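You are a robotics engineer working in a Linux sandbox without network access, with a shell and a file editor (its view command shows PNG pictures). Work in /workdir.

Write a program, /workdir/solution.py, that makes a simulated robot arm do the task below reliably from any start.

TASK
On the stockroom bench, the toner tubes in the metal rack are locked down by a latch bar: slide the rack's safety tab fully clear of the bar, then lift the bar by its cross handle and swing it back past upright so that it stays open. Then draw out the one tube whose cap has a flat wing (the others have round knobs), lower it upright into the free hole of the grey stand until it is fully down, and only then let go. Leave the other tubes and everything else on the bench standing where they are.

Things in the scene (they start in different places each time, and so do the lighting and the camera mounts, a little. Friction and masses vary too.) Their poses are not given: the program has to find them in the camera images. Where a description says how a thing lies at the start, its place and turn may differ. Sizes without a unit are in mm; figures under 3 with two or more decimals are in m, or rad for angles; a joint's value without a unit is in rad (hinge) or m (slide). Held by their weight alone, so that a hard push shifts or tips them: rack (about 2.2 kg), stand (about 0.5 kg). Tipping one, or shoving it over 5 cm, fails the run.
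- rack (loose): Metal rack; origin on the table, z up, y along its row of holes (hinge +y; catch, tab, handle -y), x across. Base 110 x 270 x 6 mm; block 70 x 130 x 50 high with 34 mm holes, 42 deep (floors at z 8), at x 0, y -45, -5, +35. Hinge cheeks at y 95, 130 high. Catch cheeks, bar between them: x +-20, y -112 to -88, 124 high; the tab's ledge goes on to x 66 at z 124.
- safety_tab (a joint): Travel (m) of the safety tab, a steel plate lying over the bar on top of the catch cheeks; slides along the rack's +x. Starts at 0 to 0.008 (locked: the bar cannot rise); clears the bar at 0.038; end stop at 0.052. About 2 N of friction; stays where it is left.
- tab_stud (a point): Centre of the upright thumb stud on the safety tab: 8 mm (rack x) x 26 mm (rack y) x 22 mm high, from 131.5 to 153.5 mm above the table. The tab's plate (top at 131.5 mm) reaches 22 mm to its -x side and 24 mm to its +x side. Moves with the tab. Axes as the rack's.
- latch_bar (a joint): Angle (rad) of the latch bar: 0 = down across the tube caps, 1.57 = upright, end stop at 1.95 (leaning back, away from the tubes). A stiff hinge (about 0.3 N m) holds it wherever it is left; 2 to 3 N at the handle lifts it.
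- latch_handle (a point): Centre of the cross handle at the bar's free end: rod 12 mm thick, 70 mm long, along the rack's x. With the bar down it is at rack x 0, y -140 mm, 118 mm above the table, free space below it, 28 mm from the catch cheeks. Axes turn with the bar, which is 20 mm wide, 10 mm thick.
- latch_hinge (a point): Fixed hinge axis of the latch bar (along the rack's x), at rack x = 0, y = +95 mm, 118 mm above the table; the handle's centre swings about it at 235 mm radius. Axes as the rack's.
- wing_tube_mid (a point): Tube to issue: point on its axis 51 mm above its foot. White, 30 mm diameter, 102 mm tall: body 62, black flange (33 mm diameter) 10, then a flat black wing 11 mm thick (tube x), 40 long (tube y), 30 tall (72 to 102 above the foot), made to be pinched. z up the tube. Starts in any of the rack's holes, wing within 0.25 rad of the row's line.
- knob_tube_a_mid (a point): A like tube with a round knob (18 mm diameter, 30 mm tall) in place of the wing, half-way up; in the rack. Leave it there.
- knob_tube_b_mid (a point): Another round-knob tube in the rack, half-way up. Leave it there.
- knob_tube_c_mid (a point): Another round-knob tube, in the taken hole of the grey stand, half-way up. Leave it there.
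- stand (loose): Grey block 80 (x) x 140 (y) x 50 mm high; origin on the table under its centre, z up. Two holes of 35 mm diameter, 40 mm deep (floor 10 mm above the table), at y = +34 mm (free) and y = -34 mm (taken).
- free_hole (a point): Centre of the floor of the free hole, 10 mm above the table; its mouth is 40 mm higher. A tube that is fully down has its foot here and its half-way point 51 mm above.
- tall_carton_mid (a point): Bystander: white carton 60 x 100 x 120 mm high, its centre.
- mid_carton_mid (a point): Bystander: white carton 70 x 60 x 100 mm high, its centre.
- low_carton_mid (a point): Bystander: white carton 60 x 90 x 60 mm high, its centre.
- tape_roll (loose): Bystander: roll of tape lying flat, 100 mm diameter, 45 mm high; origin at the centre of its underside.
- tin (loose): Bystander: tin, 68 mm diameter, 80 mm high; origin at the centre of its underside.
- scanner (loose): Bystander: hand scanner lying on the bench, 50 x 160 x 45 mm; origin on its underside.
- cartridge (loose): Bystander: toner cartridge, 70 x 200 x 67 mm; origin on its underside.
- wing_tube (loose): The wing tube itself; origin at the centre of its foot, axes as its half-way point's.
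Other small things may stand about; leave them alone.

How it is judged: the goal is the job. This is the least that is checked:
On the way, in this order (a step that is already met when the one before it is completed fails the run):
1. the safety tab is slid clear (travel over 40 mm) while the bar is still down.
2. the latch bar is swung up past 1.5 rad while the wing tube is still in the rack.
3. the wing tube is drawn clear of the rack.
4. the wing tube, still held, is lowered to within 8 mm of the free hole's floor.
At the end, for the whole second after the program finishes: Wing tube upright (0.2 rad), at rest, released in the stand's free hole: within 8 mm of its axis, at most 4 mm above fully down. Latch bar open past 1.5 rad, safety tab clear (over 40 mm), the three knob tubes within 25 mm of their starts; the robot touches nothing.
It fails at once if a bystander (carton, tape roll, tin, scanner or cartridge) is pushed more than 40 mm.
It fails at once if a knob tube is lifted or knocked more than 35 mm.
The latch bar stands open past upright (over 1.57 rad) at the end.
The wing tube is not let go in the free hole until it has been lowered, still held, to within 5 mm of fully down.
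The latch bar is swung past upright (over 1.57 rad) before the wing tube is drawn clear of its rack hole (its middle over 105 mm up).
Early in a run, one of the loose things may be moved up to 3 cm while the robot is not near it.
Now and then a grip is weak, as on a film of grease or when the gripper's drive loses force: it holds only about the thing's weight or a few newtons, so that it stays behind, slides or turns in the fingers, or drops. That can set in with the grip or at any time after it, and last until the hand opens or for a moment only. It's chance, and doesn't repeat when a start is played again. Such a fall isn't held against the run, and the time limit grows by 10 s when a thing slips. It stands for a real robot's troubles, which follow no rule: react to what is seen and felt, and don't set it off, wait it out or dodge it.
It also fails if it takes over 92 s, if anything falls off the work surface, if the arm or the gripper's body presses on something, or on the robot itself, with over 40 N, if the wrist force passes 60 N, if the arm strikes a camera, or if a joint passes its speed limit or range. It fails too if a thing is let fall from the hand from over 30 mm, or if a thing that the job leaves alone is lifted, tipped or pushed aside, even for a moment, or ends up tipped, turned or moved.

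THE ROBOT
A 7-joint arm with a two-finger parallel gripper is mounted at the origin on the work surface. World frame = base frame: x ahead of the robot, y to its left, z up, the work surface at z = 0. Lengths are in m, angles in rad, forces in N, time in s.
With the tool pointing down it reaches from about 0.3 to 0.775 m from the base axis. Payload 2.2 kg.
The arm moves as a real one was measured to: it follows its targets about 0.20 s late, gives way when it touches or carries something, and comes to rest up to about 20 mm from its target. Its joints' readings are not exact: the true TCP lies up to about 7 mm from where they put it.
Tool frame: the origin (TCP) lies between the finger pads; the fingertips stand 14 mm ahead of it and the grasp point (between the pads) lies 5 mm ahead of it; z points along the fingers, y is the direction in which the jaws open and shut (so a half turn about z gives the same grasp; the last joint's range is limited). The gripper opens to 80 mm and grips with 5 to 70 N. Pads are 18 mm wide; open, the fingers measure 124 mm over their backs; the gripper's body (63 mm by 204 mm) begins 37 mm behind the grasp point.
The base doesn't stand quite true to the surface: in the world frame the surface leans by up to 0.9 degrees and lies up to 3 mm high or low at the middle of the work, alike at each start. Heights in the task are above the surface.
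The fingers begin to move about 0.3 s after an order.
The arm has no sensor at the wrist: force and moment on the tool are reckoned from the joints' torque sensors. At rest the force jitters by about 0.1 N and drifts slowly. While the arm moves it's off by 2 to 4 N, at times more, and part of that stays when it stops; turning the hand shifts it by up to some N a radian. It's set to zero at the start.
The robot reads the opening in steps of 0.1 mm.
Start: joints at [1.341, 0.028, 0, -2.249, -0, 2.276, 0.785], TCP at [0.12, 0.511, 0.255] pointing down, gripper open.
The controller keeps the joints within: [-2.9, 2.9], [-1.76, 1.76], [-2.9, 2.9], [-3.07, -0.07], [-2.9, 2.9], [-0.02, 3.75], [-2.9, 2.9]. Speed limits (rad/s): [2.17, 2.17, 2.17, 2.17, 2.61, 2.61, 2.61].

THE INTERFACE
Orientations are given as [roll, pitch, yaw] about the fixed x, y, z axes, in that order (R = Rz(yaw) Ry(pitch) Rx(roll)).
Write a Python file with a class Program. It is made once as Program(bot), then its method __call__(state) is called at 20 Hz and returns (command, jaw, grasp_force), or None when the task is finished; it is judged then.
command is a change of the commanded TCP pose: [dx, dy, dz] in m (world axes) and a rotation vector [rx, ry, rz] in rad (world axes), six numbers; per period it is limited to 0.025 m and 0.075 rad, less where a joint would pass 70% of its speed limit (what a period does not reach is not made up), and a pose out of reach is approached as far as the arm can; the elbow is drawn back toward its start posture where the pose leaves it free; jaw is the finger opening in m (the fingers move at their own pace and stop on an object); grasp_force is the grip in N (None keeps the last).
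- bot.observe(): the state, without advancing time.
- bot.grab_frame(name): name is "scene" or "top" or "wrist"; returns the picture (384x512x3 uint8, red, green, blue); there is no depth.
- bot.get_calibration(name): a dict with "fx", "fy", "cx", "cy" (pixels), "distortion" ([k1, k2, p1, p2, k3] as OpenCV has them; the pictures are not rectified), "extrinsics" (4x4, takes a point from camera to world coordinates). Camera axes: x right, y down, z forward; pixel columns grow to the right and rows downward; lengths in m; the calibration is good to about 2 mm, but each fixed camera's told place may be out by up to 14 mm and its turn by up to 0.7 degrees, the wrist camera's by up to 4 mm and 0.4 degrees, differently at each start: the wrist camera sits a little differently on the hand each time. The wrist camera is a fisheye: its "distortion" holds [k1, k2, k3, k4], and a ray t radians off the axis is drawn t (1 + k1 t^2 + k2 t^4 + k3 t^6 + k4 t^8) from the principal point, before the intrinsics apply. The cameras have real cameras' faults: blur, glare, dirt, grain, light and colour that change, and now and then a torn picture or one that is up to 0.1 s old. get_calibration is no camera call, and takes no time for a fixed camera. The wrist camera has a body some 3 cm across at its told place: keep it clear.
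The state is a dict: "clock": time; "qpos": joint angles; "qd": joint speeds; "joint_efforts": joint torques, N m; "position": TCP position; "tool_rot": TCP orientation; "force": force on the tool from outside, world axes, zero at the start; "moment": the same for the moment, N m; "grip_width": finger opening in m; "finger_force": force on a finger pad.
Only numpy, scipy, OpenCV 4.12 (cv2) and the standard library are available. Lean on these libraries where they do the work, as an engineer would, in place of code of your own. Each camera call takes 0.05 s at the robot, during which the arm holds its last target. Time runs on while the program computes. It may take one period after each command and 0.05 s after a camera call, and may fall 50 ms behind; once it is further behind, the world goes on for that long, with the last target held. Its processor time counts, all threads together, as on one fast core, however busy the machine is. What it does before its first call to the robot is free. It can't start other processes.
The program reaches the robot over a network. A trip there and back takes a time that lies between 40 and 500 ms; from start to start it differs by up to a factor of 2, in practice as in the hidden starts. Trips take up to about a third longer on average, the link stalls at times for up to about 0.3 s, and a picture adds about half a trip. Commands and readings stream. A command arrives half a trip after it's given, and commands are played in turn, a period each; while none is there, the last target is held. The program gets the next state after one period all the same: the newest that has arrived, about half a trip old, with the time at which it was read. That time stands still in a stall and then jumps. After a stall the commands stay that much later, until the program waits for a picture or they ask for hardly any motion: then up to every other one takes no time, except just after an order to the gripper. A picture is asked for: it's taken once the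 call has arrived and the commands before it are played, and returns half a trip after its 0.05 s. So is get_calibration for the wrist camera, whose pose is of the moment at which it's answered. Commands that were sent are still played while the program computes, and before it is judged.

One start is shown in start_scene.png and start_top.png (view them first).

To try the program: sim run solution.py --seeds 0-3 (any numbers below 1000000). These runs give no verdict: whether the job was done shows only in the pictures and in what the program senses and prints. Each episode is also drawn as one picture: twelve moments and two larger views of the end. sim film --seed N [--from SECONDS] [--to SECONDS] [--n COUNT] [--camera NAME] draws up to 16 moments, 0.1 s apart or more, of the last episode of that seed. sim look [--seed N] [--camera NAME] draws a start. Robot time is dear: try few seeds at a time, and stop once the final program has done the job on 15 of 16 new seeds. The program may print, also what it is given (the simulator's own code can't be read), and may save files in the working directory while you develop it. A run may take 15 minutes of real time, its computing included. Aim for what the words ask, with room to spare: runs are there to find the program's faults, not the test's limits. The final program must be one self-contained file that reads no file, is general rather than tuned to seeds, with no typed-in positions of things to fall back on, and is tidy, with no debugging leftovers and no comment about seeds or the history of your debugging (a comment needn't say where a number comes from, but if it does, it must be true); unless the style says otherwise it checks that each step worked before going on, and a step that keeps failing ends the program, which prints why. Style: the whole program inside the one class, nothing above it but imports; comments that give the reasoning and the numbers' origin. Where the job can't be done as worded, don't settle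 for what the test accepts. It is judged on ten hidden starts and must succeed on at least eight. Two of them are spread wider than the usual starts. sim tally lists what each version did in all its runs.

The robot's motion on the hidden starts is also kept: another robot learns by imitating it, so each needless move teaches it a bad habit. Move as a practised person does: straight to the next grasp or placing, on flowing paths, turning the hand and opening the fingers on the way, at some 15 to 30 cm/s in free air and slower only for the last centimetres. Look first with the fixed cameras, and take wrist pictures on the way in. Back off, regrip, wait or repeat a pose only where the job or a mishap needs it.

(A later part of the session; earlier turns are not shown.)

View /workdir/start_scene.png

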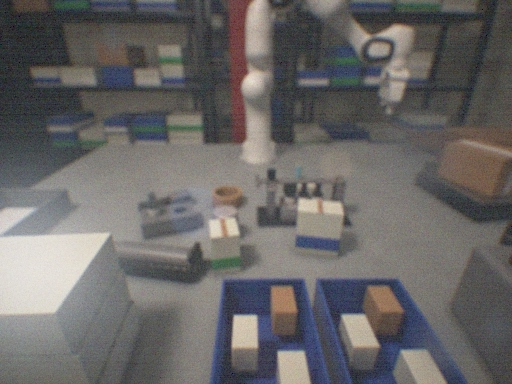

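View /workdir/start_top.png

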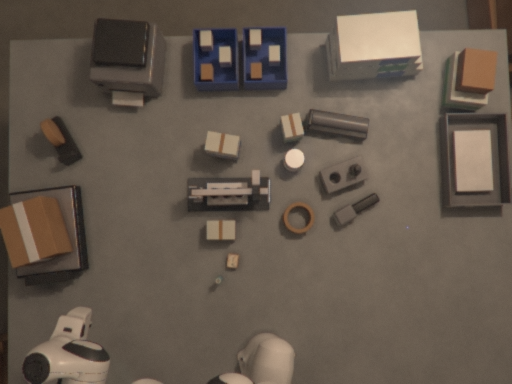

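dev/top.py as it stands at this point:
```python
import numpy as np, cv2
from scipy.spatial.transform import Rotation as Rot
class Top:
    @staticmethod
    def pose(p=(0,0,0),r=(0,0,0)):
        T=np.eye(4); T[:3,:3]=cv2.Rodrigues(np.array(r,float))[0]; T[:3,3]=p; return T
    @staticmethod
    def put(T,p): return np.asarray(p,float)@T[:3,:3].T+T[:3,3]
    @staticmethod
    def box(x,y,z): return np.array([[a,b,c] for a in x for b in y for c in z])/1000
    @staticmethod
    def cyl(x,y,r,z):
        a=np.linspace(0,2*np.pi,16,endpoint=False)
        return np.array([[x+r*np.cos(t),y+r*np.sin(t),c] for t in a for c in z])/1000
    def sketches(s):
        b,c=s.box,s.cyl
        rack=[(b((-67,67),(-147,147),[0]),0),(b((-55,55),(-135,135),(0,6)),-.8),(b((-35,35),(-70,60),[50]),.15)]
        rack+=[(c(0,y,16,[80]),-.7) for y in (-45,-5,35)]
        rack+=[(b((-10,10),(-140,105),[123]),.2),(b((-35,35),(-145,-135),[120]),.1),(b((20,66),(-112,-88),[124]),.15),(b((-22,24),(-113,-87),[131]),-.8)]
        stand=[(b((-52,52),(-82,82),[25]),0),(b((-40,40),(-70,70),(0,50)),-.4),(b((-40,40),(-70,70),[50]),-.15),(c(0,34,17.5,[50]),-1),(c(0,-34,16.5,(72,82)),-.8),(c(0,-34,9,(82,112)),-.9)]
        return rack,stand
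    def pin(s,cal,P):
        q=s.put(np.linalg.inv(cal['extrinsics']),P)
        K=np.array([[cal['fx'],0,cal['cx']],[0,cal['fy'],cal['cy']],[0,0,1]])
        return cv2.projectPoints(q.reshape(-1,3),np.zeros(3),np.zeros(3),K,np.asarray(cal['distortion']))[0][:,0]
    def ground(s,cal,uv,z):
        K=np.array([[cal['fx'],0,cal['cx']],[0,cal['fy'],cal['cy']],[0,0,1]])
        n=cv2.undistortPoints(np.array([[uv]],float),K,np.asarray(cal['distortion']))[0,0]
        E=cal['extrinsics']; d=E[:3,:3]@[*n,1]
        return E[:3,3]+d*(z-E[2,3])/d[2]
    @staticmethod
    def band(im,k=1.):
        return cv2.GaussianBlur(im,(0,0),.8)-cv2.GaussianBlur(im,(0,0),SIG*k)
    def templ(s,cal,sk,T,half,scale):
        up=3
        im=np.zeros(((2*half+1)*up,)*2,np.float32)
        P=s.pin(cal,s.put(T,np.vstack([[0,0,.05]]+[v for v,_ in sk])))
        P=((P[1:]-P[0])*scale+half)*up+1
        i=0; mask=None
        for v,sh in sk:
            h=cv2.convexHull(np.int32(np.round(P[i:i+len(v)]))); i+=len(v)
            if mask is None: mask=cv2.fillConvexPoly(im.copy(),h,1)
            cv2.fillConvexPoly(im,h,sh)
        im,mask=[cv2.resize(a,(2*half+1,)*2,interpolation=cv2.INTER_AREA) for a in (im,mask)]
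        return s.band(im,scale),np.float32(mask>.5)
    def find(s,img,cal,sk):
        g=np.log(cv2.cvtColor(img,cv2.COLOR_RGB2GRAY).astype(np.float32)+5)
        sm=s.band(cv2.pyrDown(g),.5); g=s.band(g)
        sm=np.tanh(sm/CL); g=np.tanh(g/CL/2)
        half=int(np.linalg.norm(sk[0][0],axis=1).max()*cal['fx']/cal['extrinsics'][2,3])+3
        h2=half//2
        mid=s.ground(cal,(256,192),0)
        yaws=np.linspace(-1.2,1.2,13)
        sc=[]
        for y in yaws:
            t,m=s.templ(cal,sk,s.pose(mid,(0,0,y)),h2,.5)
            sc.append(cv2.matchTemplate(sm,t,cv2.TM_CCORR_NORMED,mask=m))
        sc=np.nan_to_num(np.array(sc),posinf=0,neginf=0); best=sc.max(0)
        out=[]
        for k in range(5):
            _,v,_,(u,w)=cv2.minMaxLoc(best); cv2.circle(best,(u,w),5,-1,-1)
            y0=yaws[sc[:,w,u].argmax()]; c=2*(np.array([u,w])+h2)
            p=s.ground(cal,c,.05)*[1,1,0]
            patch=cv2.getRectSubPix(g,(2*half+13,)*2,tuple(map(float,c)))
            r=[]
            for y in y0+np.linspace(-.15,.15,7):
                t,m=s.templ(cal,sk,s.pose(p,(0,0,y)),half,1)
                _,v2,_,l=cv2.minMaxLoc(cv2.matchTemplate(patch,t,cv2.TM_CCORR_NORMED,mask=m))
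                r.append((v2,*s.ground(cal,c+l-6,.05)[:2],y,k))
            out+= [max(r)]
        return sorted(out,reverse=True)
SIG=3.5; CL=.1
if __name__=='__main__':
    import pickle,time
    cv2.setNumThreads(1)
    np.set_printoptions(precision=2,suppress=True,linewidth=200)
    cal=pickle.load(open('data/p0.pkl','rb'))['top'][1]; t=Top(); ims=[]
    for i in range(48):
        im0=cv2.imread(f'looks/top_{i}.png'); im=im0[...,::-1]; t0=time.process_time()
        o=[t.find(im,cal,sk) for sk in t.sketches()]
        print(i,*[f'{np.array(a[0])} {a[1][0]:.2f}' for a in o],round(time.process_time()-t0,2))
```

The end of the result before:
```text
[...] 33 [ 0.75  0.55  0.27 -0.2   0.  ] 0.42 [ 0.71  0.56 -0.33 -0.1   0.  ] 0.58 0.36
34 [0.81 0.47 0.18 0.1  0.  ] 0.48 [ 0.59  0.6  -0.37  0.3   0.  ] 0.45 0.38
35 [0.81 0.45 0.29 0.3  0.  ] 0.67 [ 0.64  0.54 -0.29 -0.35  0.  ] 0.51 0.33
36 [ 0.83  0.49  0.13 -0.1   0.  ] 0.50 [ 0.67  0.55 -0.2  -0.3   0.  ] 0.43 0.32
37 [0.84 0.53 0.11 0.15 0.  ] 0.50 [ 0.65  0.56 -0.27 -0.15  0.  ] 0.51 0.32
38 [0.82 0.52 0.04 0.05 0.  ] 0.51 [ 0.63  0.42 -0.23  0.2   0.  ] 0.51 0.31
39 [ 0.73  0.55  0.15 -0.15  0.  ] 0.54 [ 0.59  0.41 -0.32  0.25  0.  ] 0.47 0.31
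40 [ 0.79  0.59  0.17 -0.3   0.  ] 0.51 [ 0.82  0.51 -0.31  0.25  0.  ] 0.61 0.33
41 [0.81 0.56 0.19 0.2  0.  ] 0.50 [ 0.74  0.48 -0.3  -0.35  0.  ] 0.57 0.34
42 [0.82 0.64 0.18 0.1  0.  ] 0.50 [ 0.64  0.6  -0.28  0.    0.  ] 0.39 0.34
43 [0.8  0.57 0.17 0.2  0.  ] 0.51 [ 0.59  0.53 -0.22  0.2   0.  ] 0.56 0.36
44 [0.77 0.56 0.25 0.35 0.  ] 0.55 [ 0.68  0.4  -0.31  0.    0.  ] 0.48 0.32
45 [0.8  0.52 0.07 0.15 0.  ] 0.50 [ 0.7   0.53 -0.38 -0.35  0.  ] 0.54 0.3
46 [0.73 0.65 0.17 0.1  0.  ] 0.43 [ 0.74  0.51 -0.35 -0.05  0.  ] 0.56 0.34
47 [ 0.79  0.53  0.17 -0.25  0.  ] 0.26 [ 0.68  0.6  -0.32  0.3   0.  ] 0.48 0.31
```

```bash
cd /workdir; python3 - <<'E'
s=open('dev/top.py').read(); s=s[:s.index("if __name__")]
s+='''
import pickle,time
class Program(Top):
    def __init__(s,bot):
        s.bot=bot; s.g=s.run(); s.log=[]; s.pics=[]; s.jaw=.08
    def __call__(s,st):
        s.st=st
        try: r=next(s.g)
        except StopIteration:
            pickle.dump((s.log,s.pics,s.rack,s.stand),open(f'data/c_{int(s.rack[0,3]*1000)}.pkl','wb')); print(s.rack[:3,3]); return None
        s.log.append((st,s.cmd.copy(),s.jaw)); return r,s.jaw,20
    def go(s,T,dur,hold=.9):
        A=s.cmd.copy(); n=int(dur*20); rv=Rot.from_matrix(T[:3,:3]@A[:3,:3].T).as_rotvec(); d=T[:3,3]-A[:3,3]; u0=0
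        for i in range(1,n+1+int(hold*20)):
            t=min(1,i/n); u=t**3*(10-15*t+6*t*t)
            s.cmd[:3,3]=A[:3,3]+d*u; s.cmd[:3,:3]=Rot.from_rotvec(rv*u).as_matrix()@A[:3,:3]
            yield np.r_[d,rv]*(u-u0); u0=u
    def snap(s,tag):
        im=s.bot.grab_frame('wrist'); k=s.bot.get_calibration('wrist'); s.pics.append((tag,im,k,s.bot.observe()))
    def hand(s,F,p,tilt):
        T=s.pose(np.array(p)/1000,(tilt,0,0)); T[:3,:3]=T[:3,:3]@np.array([[0,1,0],[1,0,0],[0,0,-1]]); return F@T
    def run(s):
        im=s.bot.grab_frame('top'); cal=s.bot.get_calibration('top'); s.pics.append(('top',im,cal,s.st))
        s.snap('start')
        s.rack,s.stand=[(lambda r:s.pose((r[1],r[2],0),(0,0,r[3])))(s.find(im,cal,sk)[0]) for sk in s.sketches()]
        s.cmd=s.pose(s.st['position'],Rot.from_euler('xyz',s.st['tool_rot']).as_rotvec())
        s.jaw=.03
        yield from s.go(s.hand(s.rack,(0,-100,215),.3),2.6); s.snap('tab_hi')
        s.jaw=.0
        yield from s.go(s.hand(s.rack,(-20,-100,195),.0),.8); s.snap('tab_lo')
        s.jaw=.08
        yield from s.go(s.hand(s.rack,(0,-155,170),.3),1.); s.snap('handle')
        s.jaw=.011
        yield from s.go(s.hand(s.stand,(0,34,200),.3),1.8); s.snap('stand_t')
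        yield from s.go(s.hand(s.stand,(0,34,165),.0),.8); s.snap('stand')
'''
open('dev/p1.py','w').write(s)
E
sim run dev/p1.py --seeds 0-1; ls data
cat > dev/v1.py <<'E'
import pickle,glob,cv2,numpy as np
from scipy.spatial.transform import Rotation as Rot
np.set_printoptions(precision=1,suppress=True,linewidth=200)
rows=[]
for f in sorted(glob.glob('data/c_*.pkl')):
    log,pics,r,s=pickle.load(open(f,'rb'))
    rows.append(np.vstack([cv2.resize(p[1][70:280,126:386,::-1],None,fx=3,fy=3,interpolation=cv2.INTER_CUBIC) for p in pics[2:5]]))
    for tag,im,k,st in pics[1:]:
        T=np.eye(4);T[:3,:3]=Rot.from_euler('xyz',st['tool_rot']).as_matrix();T[:3,3]=st['position']
        H=np.linalg.inv(T)@k['extrinsics']; print(tag,H[:3,3]*1000,Rot.from_matrix(H[:3,:3]).as_euler('xyz',degrees=True))
cv2.imwrite('m.png',np.hstack(rows))
for st,c,j in log[::3]:
    print(f"{st['clock']:.2f}",c[:3,3]*1000,(st['position']-c[:3,3])*1000,(Rot.from_euler('xyz',st['tool_rot'])*Rot.from_matrix(c[:3,:3]).inv()).as_rotvec()*1000,st['force'],j,round(st['grip_width']*1000,1),round(st['finger_force'],1))
E
python3 dev/v1.py
```

View /workdir/m.png

```text
seed 0: ran (13.97 s, 0.12 s of it while the program computed)
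  peaks (forces smoothed over 0.04 s; joint_speed as a share of its limit): {'wrist_N': 1.02, 'joint_speed': 0.48}
  printed:
    [0.48248831 0.16555469 0.        ]
seed 1: ran (14.02 s, 0.18 s of it while the program computed)
  peaks (forces smoothed over 0.04 s; joint_speed as a share of its limit): {'wrist_N': 0.9, 'joint_speed': 0.63}
  printed:
    [0.481567   0.14023293 0.        ]
seed 0 drawn, picture: /workdir/pics/film_3_0.png
seed 1 drawn, picture: /workdir/pics/film_3_1.png
2 run
c_481.pkl
c_482.pkl
p0.pkl
start [ 77.5  13.9 -78.8] [-20.8   0.   90. ]
tab_hi [ 77.5  13.9 -78.9] [-20.8   0.   90. ]
tab_lo [ 77.5  13.9 -78.8] [-20.8   0.   90. ]
handle [ 77.6  13.9 -78.8] [-20.8   0.   90. ]
stand_t [ 77.6  13.9 -78.8] [-20.8   0.   90. ]
stand [ 77.5  13.9 -78.8] [-20.8   0.   90. ]
start [ 77.5  13.9 -78.8] [-20.8   0.   90. ]
tab_hi [ 77.5  13.9 -78.8] [-20.8   0.   90. ]
tab_lo [ 77.6  13.9 -78.9] [-20.8   0.   90. ]
handle [ 77.5  13.9 -78.8] [-20.8   0.   90. ]
stand_t [ 77.6  13.9 -78.8] [-20.8   0.   90. ]
stand [ 77.5  13.9 -78.9] [-20.8   0.   90. ]
0.00 [119.  508.7 251.5] [-0.  0.  0.] [-0.  0.  0.] [0. 0. 0.] 0.03 80.5 0.0
0.52 [120.3 507.  251.3] [-1.3  1.8  0.1] [-1.2  0.4  0.5] [-0.  -0.4 -0.1] 0.03 80.5 0.0
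0.67 [125.5 500.1 250.8] [-6.5  8.6  0.7] [-5.8  1.7  2.4] [-0.1 -0.3  0.1] 0.03 80.5 0.0
0.82 [136.2 486.  249.6] [-16.5  21.5   0.7] [-18.1   5.2   4.3] [-0.6  1.8  0.7] 0.03 73.6 0.0
0.97 [153.1 463.5 247.7] [-27.9  38.7  -0.9] [-38.4  11.1   0.9] [-0.7  1.6 -1.8] 0.03 59.0 0.0
1.12 [176.1 433.  245.2] [-37.8  57.1  -1.9] [-54.1  16.7   1. ] [-1.9  1.7 -2.2] 0.03 44.1 0.0
1.27 [204.4 395.3 242. ] [-45.6  73.4  -1.3] [-66.3  22.8   1.8] [-1.4  1.2  0.4] 0.03 31.4 0.0
1.42 [236.9 352.3 238.4] [-51.2  85.8   0.1] [-75.2  29.    1.9] [-1.8  1.7 -1.1] 0.03 30.1 0.0
1.57 [271.7 305.9 234.6] [-53.8  92.8   1.3] [-81.9  32.6   1.7] [-2.3  1.7 -1.2] 0.03 30.1 0.0
1.72 [307.2 258.8 230.6] [-54.3  93.9   2.3] [-84.6  35.6   0.8] [ 0.6  1.8 -1.7] 0.03 30.1 0.0
1.87 [341.5 213.3 226.8] [-53.2  89.5   3. ] [-81.6  38.6  -0.9] [-1.2  2.5 -2. ] 0.03 30.1 0.0
2.02 [372.7 171.8 223.4] [-51.   80.9   3.4] [-73.   39.6  -1.8] [-1.1  1.2 -0.1] 0.03 30.1 0.0
2.17 [399.4 136.4 220.4] [-47.1  68.7   3.7] [-67.1  33.7   1.3] [-0.2  0.8  0.1] 0.03 30.1 0.0
2.32 [420.5 108.5 218.1] [-44.2  55.    3.2] [-51.   30.    2.1] [-0.1 -0.7  0. ] 0.03 30.1 0.0
2.47 [435.3  88.8 216.4] [-40.4  41.4   3.7] [-24.7  27.5   1.1] [-0.1 -0.   0.5] 0.03 30.1 0.0
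2.62 [444.   77.2 215.5] [-31.6  28.    4.1] [-3.8 20.1 -1.9] [0.3 0.7 1.2] 0.03 30.1 0.0
2.77 [447.6  72.4 215.1] [-21.3  15.9   3. ] [ 5.9 10.9 -5.1] [-0.1  0.8  0.1] 0.03 30.1 0.0
2.92 [448.2  71.6 215. ] [-12.7   7.3   1.4] [ 6.9  4.  -6.9] [0.8 1.1 0.6] 0.03 30.1 0.0
3.07 [448.2  71.6 215. ] [-7.9  2.3 -0.3] [ 4.4  1.  -7.9] [ 3.1  0.4 -0.3] 0.03 30.1 0.0
3.22 [448.2  71.6 215. ] [-6.4  1.5 -1. ] [ 1.7 -0.4 -7.6] [ 0.6 -0.6  0.5] 0.03 30.1 0.0
3.37 [448.2  71.6 215. ] [-6.1  1.9 -1. ] [ 0.2 -1.6 -7.2] [-0.5 -0.9  1.1] 0.03 30.1 0.0
3.52 [448.2  71.6 215. ] [-6.   2.  -1.1] [-0.8 -2.8 -7.4] [-1.5  0.3  1.3] 0.03 30.1 0.0
3.67 [448.2  71.6 215. ] [-6.   1.8 -1.1] [-1.6 -3.7 -7.7] [-1.4  0.   0.5] 0.03 30.1 0.0
3.82 [448.2  71.6 215. ] [-6.   1.6 -1.1] [-2.3 -3.9 -7.8] [-1.  -0.1  0.3] 0.03 30.1 0.0
4.12 [447.3  72.  214. ] [-5.1  1.  -0.3] [ 9.8 -8.8 -7.7] [-1.   0.3  0.6] 0.0 30.1 0.0
4.28 [443.   73.5 209.5] [-0.9 -0.5  4.1] [ 71.8 -31.7  -6.9] [-0.1  0.6  0.3] 0.0 30.1 0.0
4.42 [436.6  75.8 202.7] [ 4.  -1.8  9.7] [154.8 -61.    2.4] [0.1 0.8 0.2] 0.0 27.2 0.0
4.58 [431.4  77.8 197.1] [ 4.6 -2.4 11.1] [171.  -64.2  12.4] [-0.1  0.2 -0.6] 0.0 13.5 0.0
4.72 [429.5  78.5 195. ] [-0.6  0.8  6.9] [114.8 -40.7  16.2] [-1.4  0.8 -0.5] 0.0 1.2 0.0
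4.88 [429.4  78.5 195. ] [-5.5  4.4  1.5] [ 52.4 -16.9  15.2] [-0.9  1.1 -1.4] 0.0 0.4 0.0
5.03 [429.4  78.5 195. ] [-6.4  5.3 -1.3] [29.1 -7.9 12.1] [-1.4  0.5 -0.8] 0.0 0.4 0.0
5.17 [429.4  78.5 195. ] [-5.7  3.8 -1.8] [24.4 -5.8  9. ] [-2.  -0.8  0.6] 0.0 0.4 0.0
5.33 [429.4  78.5 195. ] [-5.3  2.7 -1.5] [22.5 -6.   7. ] [-0.7  0.2 -1.3] 0.0 0.4 0.0
5.47 [429.4  78.5 195. ] [-5.3  2.5 -1.3] [20.8 -6.5  7.1] [-0.8  0.1 -0.3] 0.0 0.4 0.0
5.62 [429.4  78.5 195. ] [-5.3  2.4 -1.1] [19.2 -6.8  7.6] [-0.8  0.1 -0.9] 0.0 0.4 0.0
5.93 [429.4  78.  194.8] [-5.2  2.6 -0.9] [13.9 -6.6  7.8] [-0.  -0.  -1.1] 0.08 0.4 0.0
6.08 [429.4  72.4 192.4] [-5.2  8.   1.5] [-13.4   3.    7.5] [-0.2  0.8 -1.5] 0.08 0.4 0.0
6.23 [429.4  59.9 187.1] [-4.9 19.   6.8] [-74.2  25.    3.8] [ 0.2 -0.4 -1.6] 0.08 0.5 0.0
6.38 [429.4  43.8 180.2] [-3.7 30.6 12.9] [-126.2   54.6   -3.4] [0.2 0.9 1. ] 0.08 12.1 0.0
6.53 [429.4  29.5 174.1] [-1.9 34.4 14.7] [-128.7   65.2   -5.1] [-0.1  0.4 -0.6] 0.08 26.9 0.0
6.68 [429.3  21.5 170.7] [-1.9 25.5 10.9] [-88.1  57.5  -6.7] [-0.2  1.1 -0.5] 0.08 41.9 0.0
6.83 [429.3  20.  170. ] [-2.8 11.8  5.4] [-33.5  38.8  -6.9] [ 0.2 -0.3 -1.6] 0.08 57.0 0.0
6.98 [429.3  20.  170. ] [-3.3  4.   2.2] [-3.8 25.8 -4.1] [-1.7  0.4  0. ] 0.08 71.9 0.0
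7.13 [429.3  20.  170. ] [-3.2  2.5  1.5] [ 3.  21.8 -1.4] [-1.3  1.2  1. ] 0.08 79.6 0.0
7.28 [429.3  20.  170. ] [-3.2  2.9  1.6] [ 4.3 20.6 -0.1] [0.3 1.3 0.3] 0.08 80.0 0.0
7.43 [429.3  20.  170. ] [-3.1  3.3  1.7] [ 4.4 20.   0.4] [ 0.2 -0.3 -0.1] 0.08 80.0 0.0
7.58 [429.3  20.  170. ] [-3.1  3.3  1.9] [ 4.3 19.4  0.3] [ 1.1  0.4 -0.2] 0.08 80.0 0.0
7.73 [429.3  20.  170. ] [-3.   3.2  2. ] [ 4.1 18.8  0.2] [ 1.3  1.1 -0.6] 0.08 80.0 0.0
8.04 [429.3  18.2 170.2] [-2.9  4.8  1.8] [ 3.7 18.2 -1.1] [ 1.8  1.3 -0. ] 0.011 80.0 0.0
8.19 [429.3   7.8 171.1] [-2.9 15.   0.9] [ 3.4 18.  -6.9] [1.8 1.1 0.1] 0.011 80.0 0.0
8.34 [429.1 -15.4 173.1] [-2.5 35.3 -1.1] [  2.2  15.7 -19.3] [-0.6 -0.   2.4] 0.011 77.2 0.0
8.49 [428.8 -51.8 176.3] [-1.9 60.2 -4.3] [ -0.5   7.2 -38.2] [0.2 1.8 1.1] 0.011 63.5 0.0
8.64 [428.5 -98.5 180.4] [-3.  83.8 -8.5] [ -0.5   0.8 -57.4] [-0.6  2.7  2.4] 0.011 48.6 0.0
8.79 [ 428.1 -151.   185. ] [-4.1 98.8 -9.6] [  1.6  -2.3 -69.5] [-1.1  1.7  0. ] 0.011 33.5 0.0
8.94 [ 427.7 -203.4  189.6] [ -4.8 103.3  -7.8] [  4.9  -7.8 -77. ] [-3.2  0.4  1.2] 0.011 18.5 0.0
9.09 [ 427.4 -250.1  193.7] [-6.1 98.  -5.1] [  7.4 -14.1 -78.4] [-0.3  1.5  0.4] 0.011 11.4 0.0
9.24 [ 427.1 -286.5  196.9] [-7.3 83.7 -2.2] [  7.7 -19.1 -73.1] [-0.6  0.8  1.7] 0.011 11.0 0.0
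9.39 [ 426.9 -309.8  198.9] [-7.7 62.6 -0.1] [  6.2 -20.7 -61.8] [-2.5  0.4  0.9] 0.011 11.0 0.0
9.54 [ 426.9 -320.2  199.8] [-7.6 38.3  0.8] [  4.2 -18.3 -47.8] [-2.1 -1.   0.7] 0.011 11.0 0.0
9.69 [ 426.9 -321.9  200. ] [-7.  17.5  0.6] [  2.5 -13.7 -34.7] [-0.7 -1.5 -0.1] 0.011 11.0 0.0
9.84 [ 426.9 -321.9  200. ] [-4.9  8.  -0.8] [  2.   -9.2 -26. ] [-0.2  0.4  2.4] 0.011 11.0 0.0
9.99 [ 426.9 -321.9  200. ] [-2.5  6.7 -2. ] [  2.   -6.9 -19.2] [-2.5 -1.6  1.7] 0.011 11.0 0.0
10.14 [ 426.9 -321.9  200. ] [-1.5  7.3 -2.3] [  2.8  -6.9 -12.8] [-0.8  1.8  2. ] 0.011 11.0 0.0
10.29 [ 426.9 -321.9  200. ] [-1.4  7.1 -2.6] [ 3.8 -7.1 -9.2] [-0.5  0.2  1.2] 0.011 11.0 0.0
10.44 [ 426.9 -321.9  200. ] [-1.6  6.6 -3. ] [ 5.  -7.2 -6.6] [-1.1  0.9  1.4] 0.011 11.0 0.0
10.59 [ 426.9 -321.9  200. ] [-1.7  6.4 -3.2] [ 6.1 -7.4 -3.9] [-1.1  1.3  1.6] 0.011 11.0 0.0
10.90 [ 426.9 -321.9  198.3] [-1.8  6.2 -1.9] [ 22.6 -10.3   0.3] [-1.4  1.3  2.5] 0.011 11.0 0.0
11.05 [ 426.9 -321.9  190.4] [-1.9  6.2  5.8] [ 89.3 -19.4   3.3] [-1.1  0.8  1.4] 0.011 11.0 0.0
11.20 [ 426.9 -321.9  178.4] [-1.8  4.5 17. ] [170.8 -24.7   9.2] [-2.4  0.8 -0.3] 0.011 11.0 0.0
11.35 [ 426.9 -321.9  168.6] [-0.3  0.2 20.5] [182.3 -22.5   9.4] [-2.7  2.2  1. ] 0.011 11.0 0.0
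11.50 [ 426.9 -321.9  165.1] [-0.8 -0.8 12.3] [121.7  -7.2   8.6] [-1.5  0.6  0.5] 0.011 11.0 0.0
11.65 [ 426.9 -321.9  165. ] [-1.   2.5  2.8] [57.   6.2  9.4] [-0.8  0.4  0.2] 0.011 11.0 0.0
11.80 [ 426.9 -321.9  165. ] [-0.8  4.9 -1. ] [34.4  9.9  9.3] [ 0.2  1.1 -1.1] 0.011 11.0 0.0
11.95 [ 426.9 -321.9  165. ] [-0.6  4.7 -1.2] [28.7 10.   8.7] [ 1.2  0.7 -1.1] 0.011 11.0 0.0
12.10 [ 426.9 -321.9  165. ] [-0.2  4.8 -1.2] [27.2 10.   8.8] [ 0.2  0.2 -1.2] 0.011 11.0 0.0
12.25 [ 426.9 -321.9  165. ] [-0.1  4.9 -1.3] [27.  10.2  8.8] [-0.1  0.7 -1.3] 0.011 11.0 0.0
12.40 [ 426.9 -321.9  165. ] [-0.2  4.7 -1.5] [27.  10.3  8.7] [-1.1  1.  -0.8] 0.011 11.0 0.0
```

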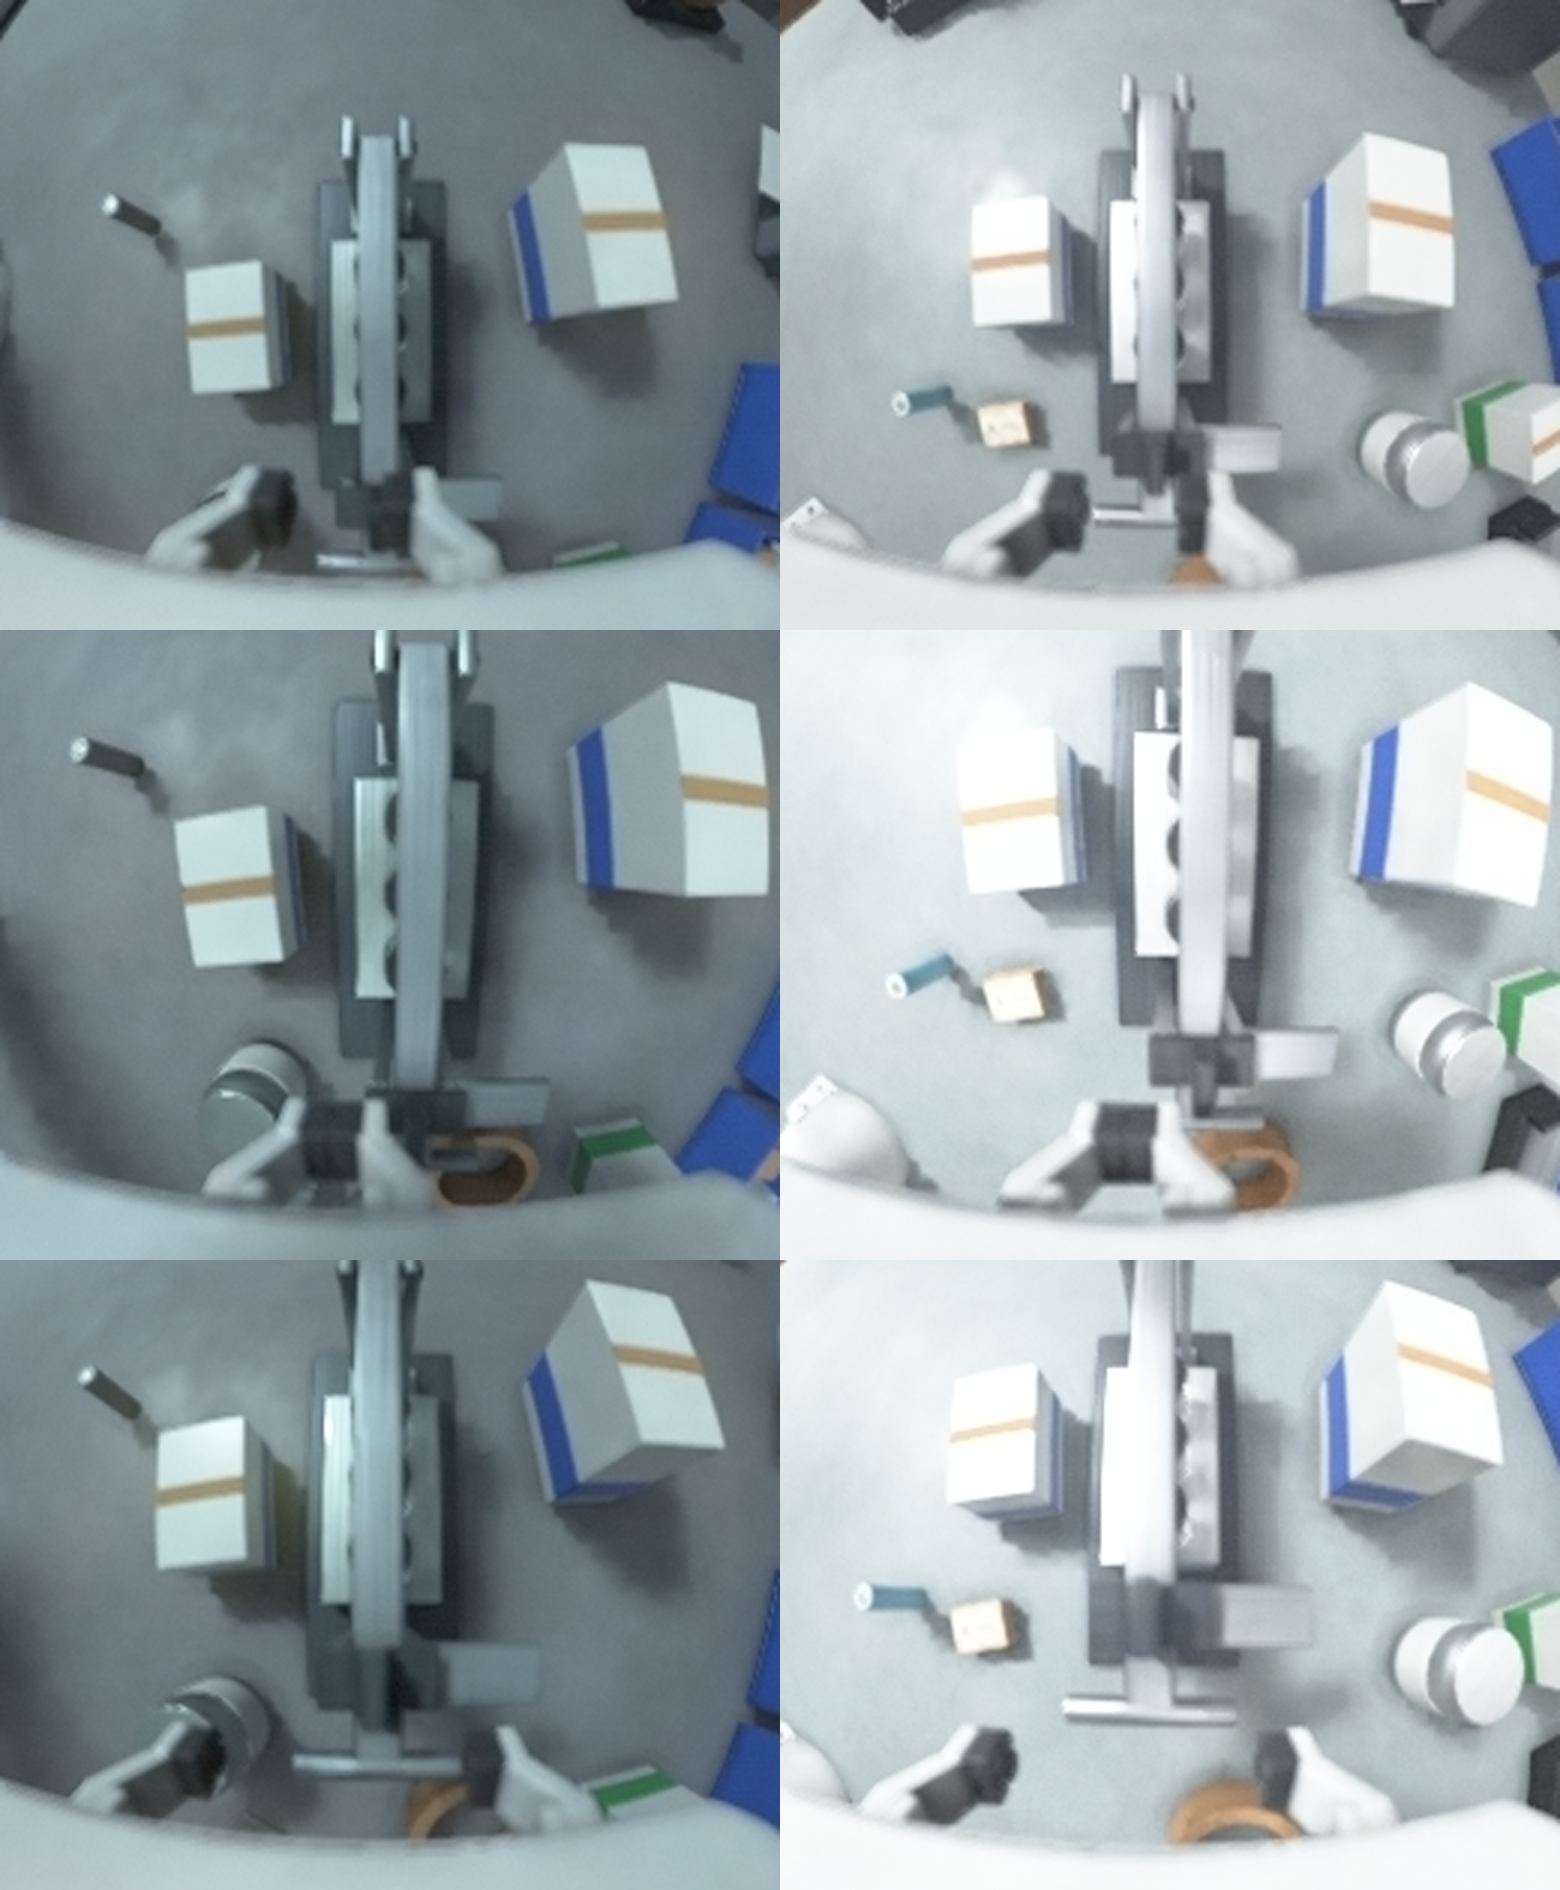

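```bash
cd /workdir; for s in $(seq 0 31); do f=$(sim look --seed $s --camera wrist | cut -d' ' -f2); mv $f looks/wr_$s.png; done; python3 -c "
import cv2,numpy as np,pickle,glob
ims=[cv2.resize(cv2.imread(f'looks/wr_{i}.png')[205:280,140:350],None,fx=4,fy=4,interpolation=cv2.INTER_CUBIC) for i in range(10)]
cv2.imwrite('m.png',np.vstack([np.hstack(ims[i:i+2]) for i in range(0,10,2)]))
rows=[]
for f in sorted(glob.glob('data/c_*.pkl')):
    log,pics,r,s=pickle.load(open(f,'rb'))
    rows.append(np.vstack([cv2.resize(p[1][120:280,146:366,::-1],None,fx=3,fy=3,interpolation=cv2.INTER_CUBIC) for p in pics[5:7]]))
cv2.imwrite('m2.png',np.hstack(rows))
"
```

View /workdir/m.png

View /workdir/m2.png

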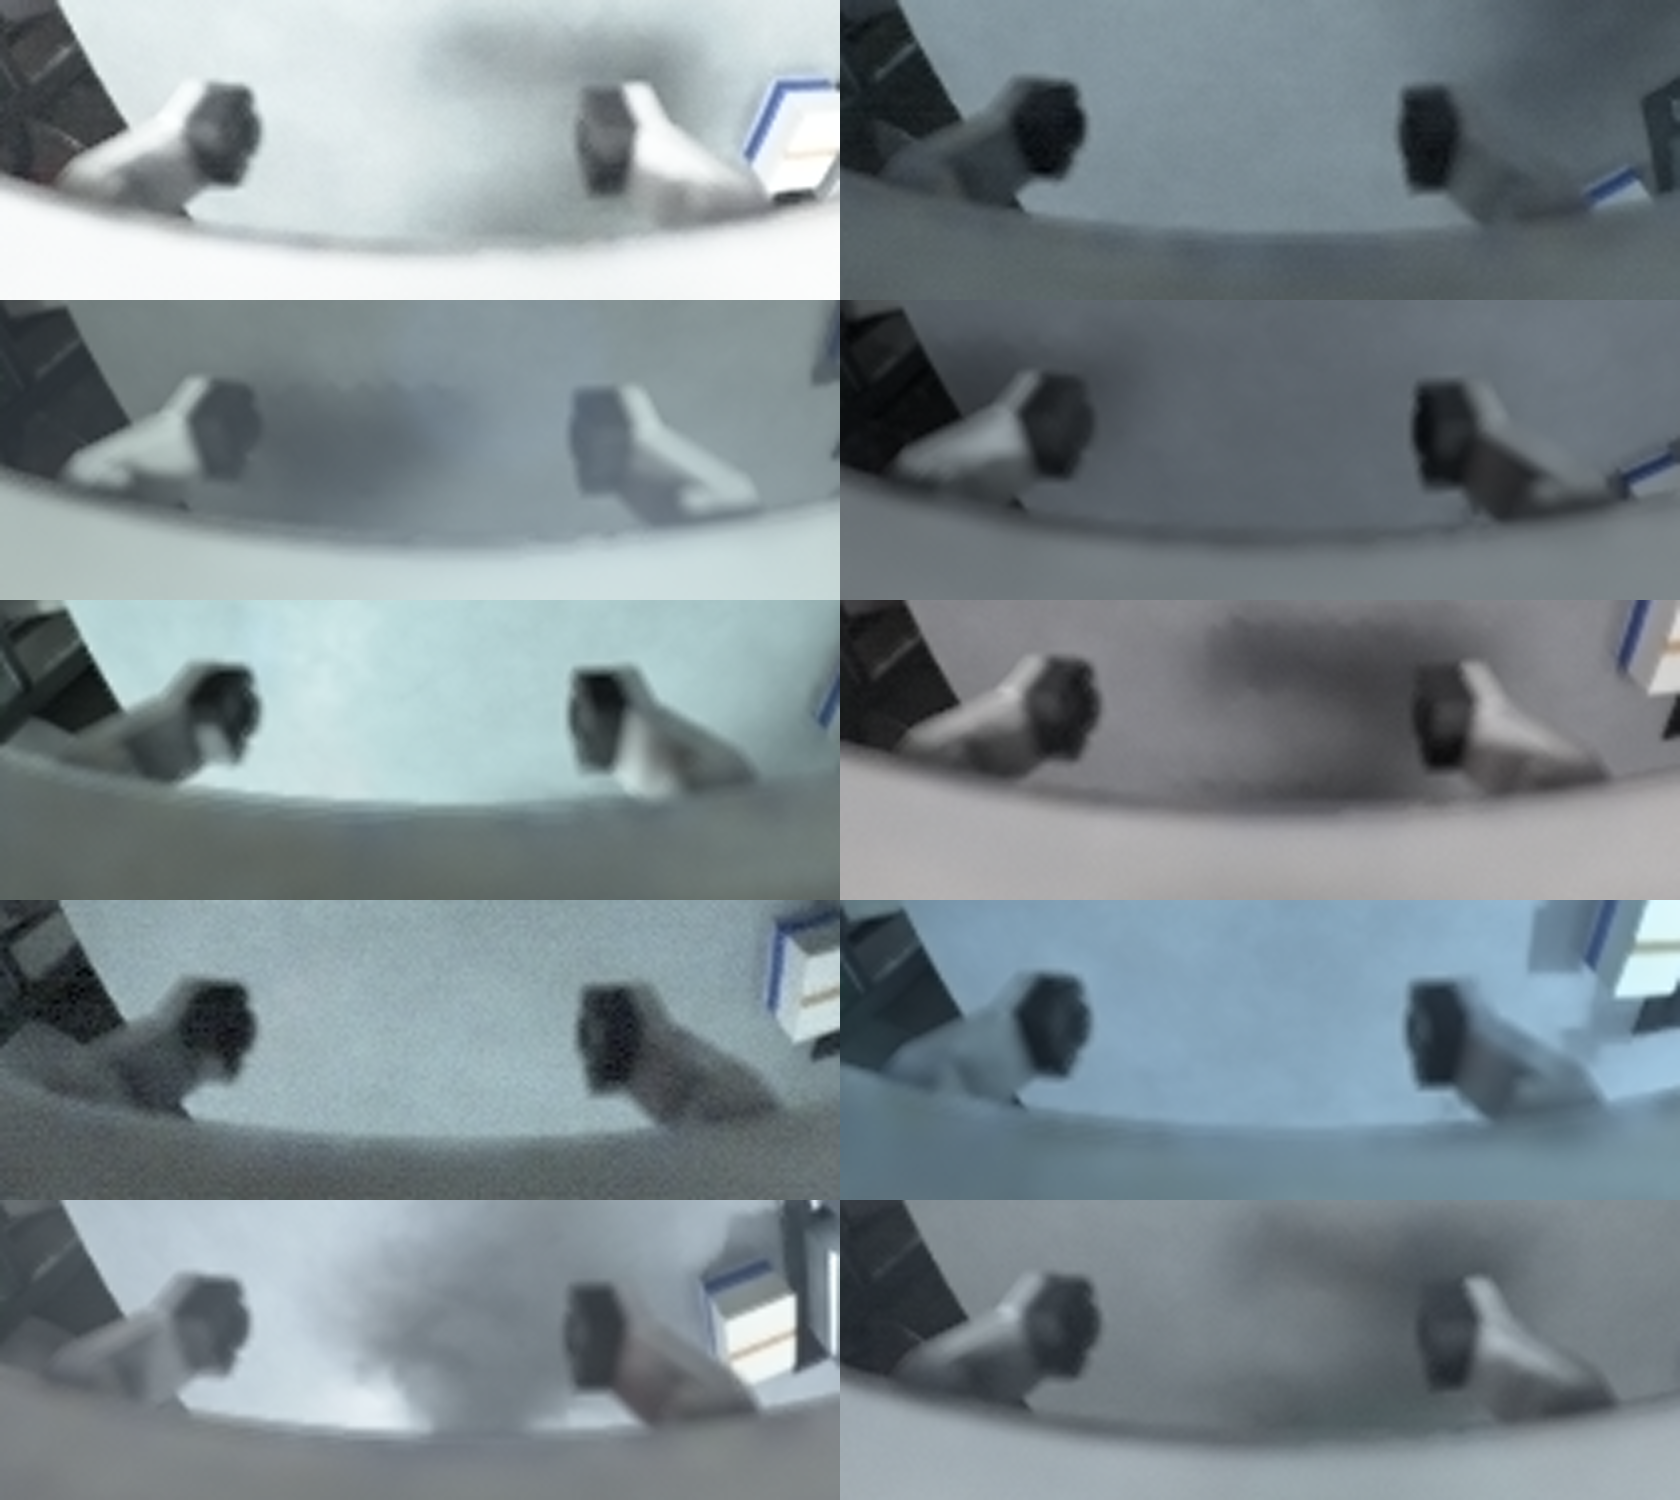

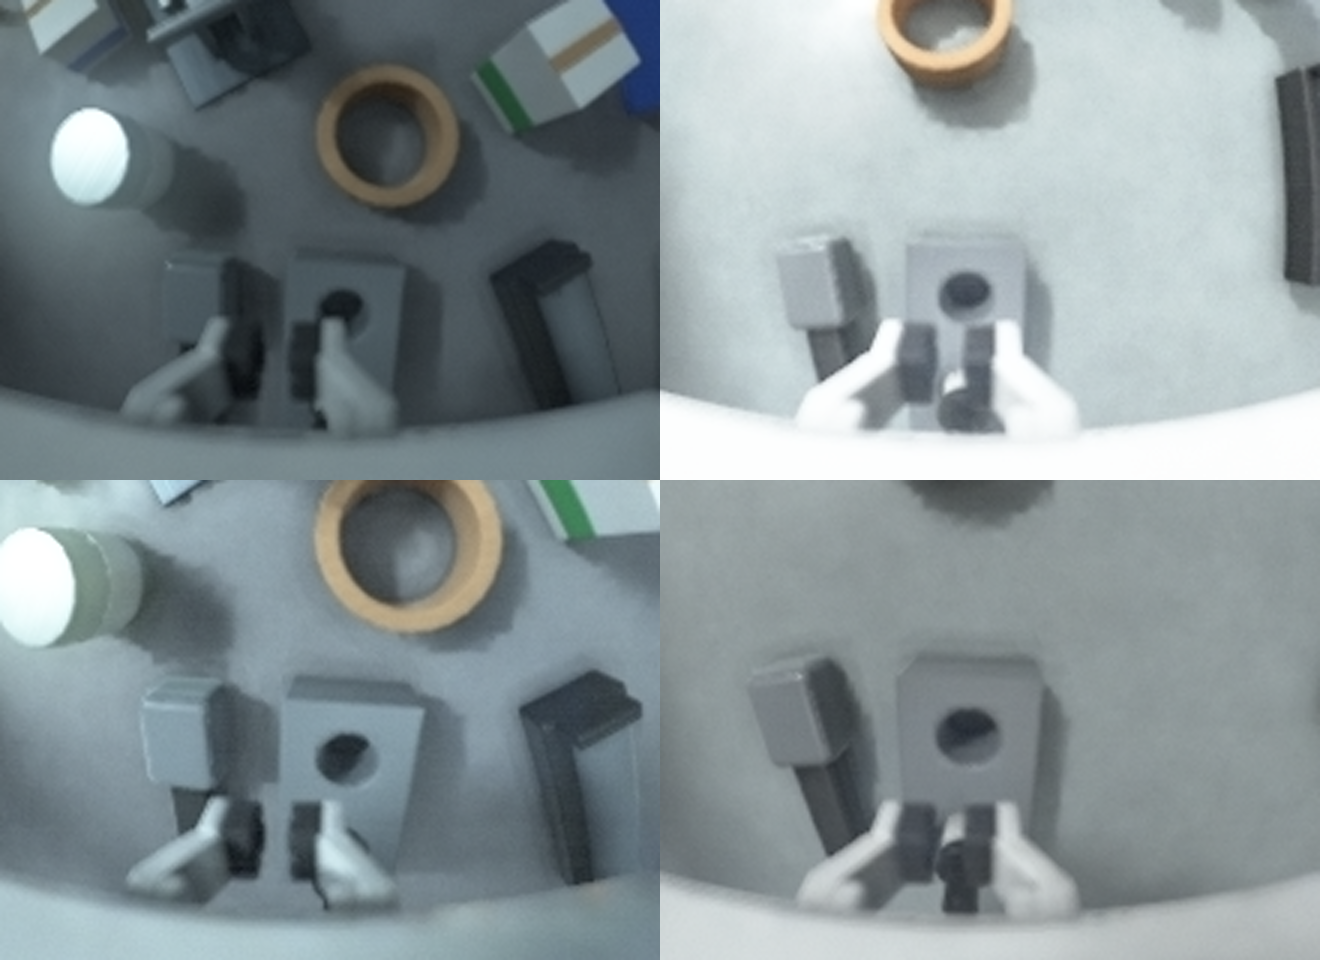

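```bash
cd /workdir; cat > dev/idn.py <<'E'
import pickle,glob,numpy as np
from scipy.spatial.transform import Rotation as Rot
np.set_printoptions(precision=1,suppress=True,linewidth=220)
A=[0,0,0,.0825,-.0825,0,.088];D=[.333,0,.316,0,.384,0,0];AL=np.array([0,-1,1,1,-1,1,1])*np.pi/2
Q0=np.array([1.341,.028,0,-2.249,0,2.276,.785])
def fk(q):
    T=np.eye(4);F=[]
    for a,d,al,t in zip(A,D,AL,q):
        ca,sa,c,s=np.cos(al),np.sin(al),np.cos(t),np.sin(t)
        T=T@np.array([[c,-s,0,a],[s*ca,c*ca,-sa,-d*sa],[s*sa,c*sa,ca,d*ca],[0,0,0,1]]);F.append(T)
    E=np.eye(4);E[:3,:3]=Rot.from_euler('z',-np.pi/4).as_matrix();E[2,3]=.107+.0984
    T=T@E
    J=np.array([np.r_[np.cross(f[:3,2],T[:3,3]-f[:3,3]),f[:3,2]] for f in F]).T
    return T,J,F
def err(A,B): return np.r_[A[:3,3]-B[:3,3],Rot.from_matrix(A[:3,:3]@B[:3,:3].T).as_rotvec()]
def ik(T,q):
    for _ in range(4):
        X,J,_f=fk(q);P=np.linalg.pinv(J);q=q+P@err(T,X)+.1*(np.eye(7)-P@J)@(Q0-q)*np.array([0,0,1,0,0,0,0])
    return q
if __name__=='__main__':
    log,*_=pickle.load(open('data/c_482.pkl','rb'));q=log[0][0]['qpos']
    print((fk(q)[0][:3,3]-log[0][0]['position'])*1000)
    for i,(st,c,j) in enumerate(log):
        q=ik(c,q)
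        if i%4==0: print(f"{st['clock']:.2f}",np.round(st['qpos']*1000).astype(int),np.round((q-st['qpos'])*1000).astype(int),np.round(st['qd']*1000).astype(int))
E
python3 dev/idn.py
```

```text
[0.  0.  0.2]
0.00 [ 1341    29     0 -2255     0  2276   785] [0 0 0 0 0 1 0] [-2 -1 -1  0  1  3  0]
0.57 [ 1341    29     0 -2255     0  2276   785] [ -3  -8  -3 -12   0   6  -5] [ 0 -1  0  0  0 -1  1]
0.77 [ 1340    29     0 -2256     0  2276   785] [-16 -40 -16 -56  -1  30 -27] [-14  -1  -3 -25  -1  -1   1]
0.97 [ 1333    26    -6 -2270     0  2280   782] [ -35 -100  -39 -130   -5   70  -70] [ -69  -62  -69 -152    1   90  -80]
1.17 [ 1310    -5   -29 -2324     0  2312   748] [ -56 -155  -71 -193  -15   99 -113] [-164 -250 -159 -382    0  213 -261]
1.37 [ 1267   -71   -71 -2419     0  2363   678] [ -74 -183 -113 -218  -38  113 -153] [-265 -401 -265 -552  -20  289 -435]
1.57 [ 1202  -158  -136 -2536   -11  2424   574] [ -88 -175 -165 -196  -60  110 -195] [-380 -455 -394 -592  -80  321 -611]
1.77 [ 1116  -245  -228 -2646   -29  2487   432] [ -79 -127 -217 -130  -67   94 -230] [-474 -397 -523 -487  -81  294 -811]
1.97 [ 1019  -308  -343 -2722   -37  2540   252] [ -26  -58 -260  -45  -47   70 -242] [-467 -226 -618 -264   -1  229 -971]
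2.17 [  939  -332  -471 -2749   -37  2577    57] [  58   -1 -284   25    4   45 -230] [-319  -18 -651  -11   44  137 -958]
2.37 [  894  -332  -595 -2746    11  2599  -140] [ 136   39 -286   74   29   20 -183] [-141   32 -568   80  375   50 -970]
2.57 [  877  -309  -690 -2714    98  2601  -318] [ 183   49 -267   80    5   10 -102] [ -51  193 -372  209  466    0 -791]
2.77 [  866  -263  -739 -2673   185  2601  -449] [ 204   21 -245   55  -49    5  -14] [ -74  236 -110  182  375    0 -504]
2.97 [  849  -223  -744 -2645   242  2601  -520] [ 216  -16 -236   29  -97    4   49] [ -71  155    4   94  190    2 -232]
3.17 [  825  -202  -725 -2634   269  2601  -549] [ 234  -34 -249   19 -119    3   74] [-159   63  172   21   98    1  -78]
3.37 [  791  -194  -687 -2632   286  2601  -560] [ 262  -41 -281   17 -132    3   83] [-175   31  190    2   76   -1  -49]
3.57 [  756  -188  -650 -2632   300  2601  -570] [ 293  -45 -313   17 -143    3   90] [-172   26  178    0   67    0  -49]
3.77 [  722  -184  -615 -2632   313  2600  -580] [ 323  -48 -345   17 -153    4   98] [-164   22  171    2   60  -11  -44]
4.12 [  673  -177  -565 -2631   329  2597  -592] [ 360  -49 -379   16 -183    3  126] [-51  10  50   3  12  -4 -12]
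4.33 [  656  -175  -545 -2631   330  2595  -593] [ 311  -15 -302   20 -290  -27  241] [-164   23  191    0    0  -26    1]
4.53 [  608  -166  -486 -2631   259  2581  -536] [ 283   18 -249   33 -348  -69  327] [-289   63  394    1 -766 -123  696]
4.72 [  554  -150  -402 -2629    89  2547  -369] [ 297   20 -279   39 -222  -61  211] [-220   96  399   27 -768 -196  801]
4.92 [  520  -131  -340 -2622    -9  2518  -260] [ 313    3 -323   32 -120  -32  100] [-136   81  205   39 -204  -71  253]
5.12 [  494  -121  -312 -2616   -23  2511  -244] [ 330   -6 -343   26 -104  -26   82] [-128   20  105   17    0  -15   -2]
5.33 [  471  -120  -292 -2614   -23  2509  -244] [ 349   -7 -359   24 -103  -24   81] [-104    2  100    1   -1   -4    0]
5.53 [  451  -120  -272 -2614   -23  2509  -244] [ 367   -6 -377   24 -103  -23   80] [-90   0  95   0  -1  -2   1]
5.72 [  434  -120  -254 -2614   -23  2509  -244] [ 383   -7 -394   24 -102  -23   80] [-85   0  87   0  -2  -1  -1]
6.08 [  413  -119  -234 -2614   -23  2509  -244] [ 402  -12 -435    8  -69    8   33] [-38   2  37   1   1   0   1]
6.28 [  401  -118  -229 -2614   -16  2509  -249] [ 428  -20 -514  -32   50   88 -125] [ -85    8    1    1  203   -1 -186]
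6.48 [  378  -115  -238 -2625    92  2539  -364] [ 507  -22 -622  -49  147  119 -252] [ -98   32 -166 -126  842  287 -946]
6.68 [  363  -105  -288 -2652   294  2592  -597] [ 574  -25 -658  -26   88   80 -182] [  -57    63  -270  -109  1063   184 -1243]
6.88 [  350   -92  -326 -2665   465  2610  -801] [ 600  -38 -636  -14  -67   63    3] [ -80   56  -91  -19  562   18 -688]
7.08 [  338   -86  -330 -2665   520  2610  -870] [ 617  -45 -637  -13 -124   63   73] [ -16    9    1    1   79   -1 -101]
7.28 [  332   -85  -323 -2665   527  2610  -877] [ 627  -46 -648  -13 -133   63   82] [-59   1  72   1  17   0  -9]
7.48 [  317   -85  -307 -2665   530  2610  -879] [ 646  -47 -668  -14 -138   64   85] [-79  -2  83   0  11   0  -8]
7.68 [  302   -85  -291 -2665   532  2610  -881] [ 665  -48 -688  -14 -142   64   89] [-77   0  78   0  11  -2 -10]
8.04 [  279   -85  -269 -2665   536  2610  -883] [ 689  -50 -717  -13 -150   62   89] [-22   2  22   3   2   1  -4]
8.24 [  272   -85  -262 -2665   536  2610  -885] [ 681  -60 -756   -7 -179   42   64] [-63   0  37   1   0  -2 -34]
8.44 [  248   -85  -260 -2665   536  2610  -910] [ 682  -74 -843   18 -232  -11   15] [-204    2    0    0    0    2 -233]
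8.64 [  191   -85  -273 -2662   531  2594  -983] [ 750  -61 -984   79 -255  -83  -52] [-351    0 -185   74 -127 -227 -484]
8.84 [  106   -80  -326 -2626   491  2524 -1100] [ 1137     5 -1299   149  -166  -130  -145] [-480   75 -316  292 -221 -440 -676]
9.04 [    4   -48  -387 -2546   453  2428 -1246] [ 1265  -274 -1414   196  -494  -101   120] [-525  250 -272  495 -145 -509 -759]
9.24 [ -100    18  -428 -2433   434  2327 -1392] [ 1359  -503 -1423   208  -676   -98   308] [-515  395 -127  617  -52 -479 -676]
9.44 [ -197   101  -438 -2311   428  2241 -1508] [ 1438  -700 -1413   166  -796   -86   458] [-426  406    0  577  -18 -371 -464]
9.64 [ -266   171  -434 -2214   425  2182 -1577] [ 1485  -840 -1395    95  -870   -64   567] [-296  278   82  372  -23 -204 -223]
9.84 [ -315   209  -406 -2164   418  2158 -1599] [ 1517  -923 -1402    50  -914   -59   623] [-193  104  174  132  -41  -49  -18]
10.04 [ -348   218  -371 -2152   410  2155 -1599] [ 1538  -965 -1422    41  -943   -71   648] [-148    6  170   17  -39    1   -1]
10.24 [ -378   218  -339 -2149   403  2155 -1599] [ 1561  -991 -1442    42  -963   -84   667] [-153    0  150    8  -36    0   -2]
10.44 [ -408   218  -310 -2148   396  2155 -1599] [ 1585 -1012 -1463    42  -978   -94   682] [-142   -1  141    5  -33   -1    1]
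10.64 [ -435   218  -283 -2147   390  2155 -1599] [ 1608 -1029 -1483    43  -990  -102   694] [-128   -1  131    5  -30    0    1]
11.00 [ -466   218  -252 -2145   383  2155 -1599] [ 1644 -1016 -1521    20 -1036   -73   729] [-58   1  60   1 -31  -1   0]
11.20 [ -477   218  -236 -2147   355  2168 -1585] [ 1686  -959 -1575   -29 -1122    -7   799] [ -22    1   86  -44 -294  282  206]
11.40 [ -476   218  -212 -2181   263  2276 -1513] [ 1719  -920 -1635   -25 -1129   -63   808] [  47    0  109 -284 -594  688  493]
11.60 [ -456   218  -202 -2239   148  2400 -1410] [ 1701  -925 -1646    29 -1040  -188   725] [ 107    5   25 -230 -452  455  438]
11.80 [ -448   219  -195 -2264   100  2448 -1361] [ 1689  -935 -1648    56 -1001  -243   681] [  1   2  19 -37 -85  78  84]
12.00 [ -448   219  -193 -2266    92  2454 -1353] [ 1687  -942 -1646    58 -1000  -254   677] [-19   0  26   2 -20  10  22]
12.20 [ -457   219  -184 -2266    87  2455 -1349] [ 1693  -948 -1653    59 -1001  -259   676] [-59  -1  59   1 -21   3  18]
12.40 [ -469   219  -172 -2266    83  2455 -1347] [ 1704  -952 -1663    59 -1001  -263   676] [-60  -1  61   0 -21   3  11]
```

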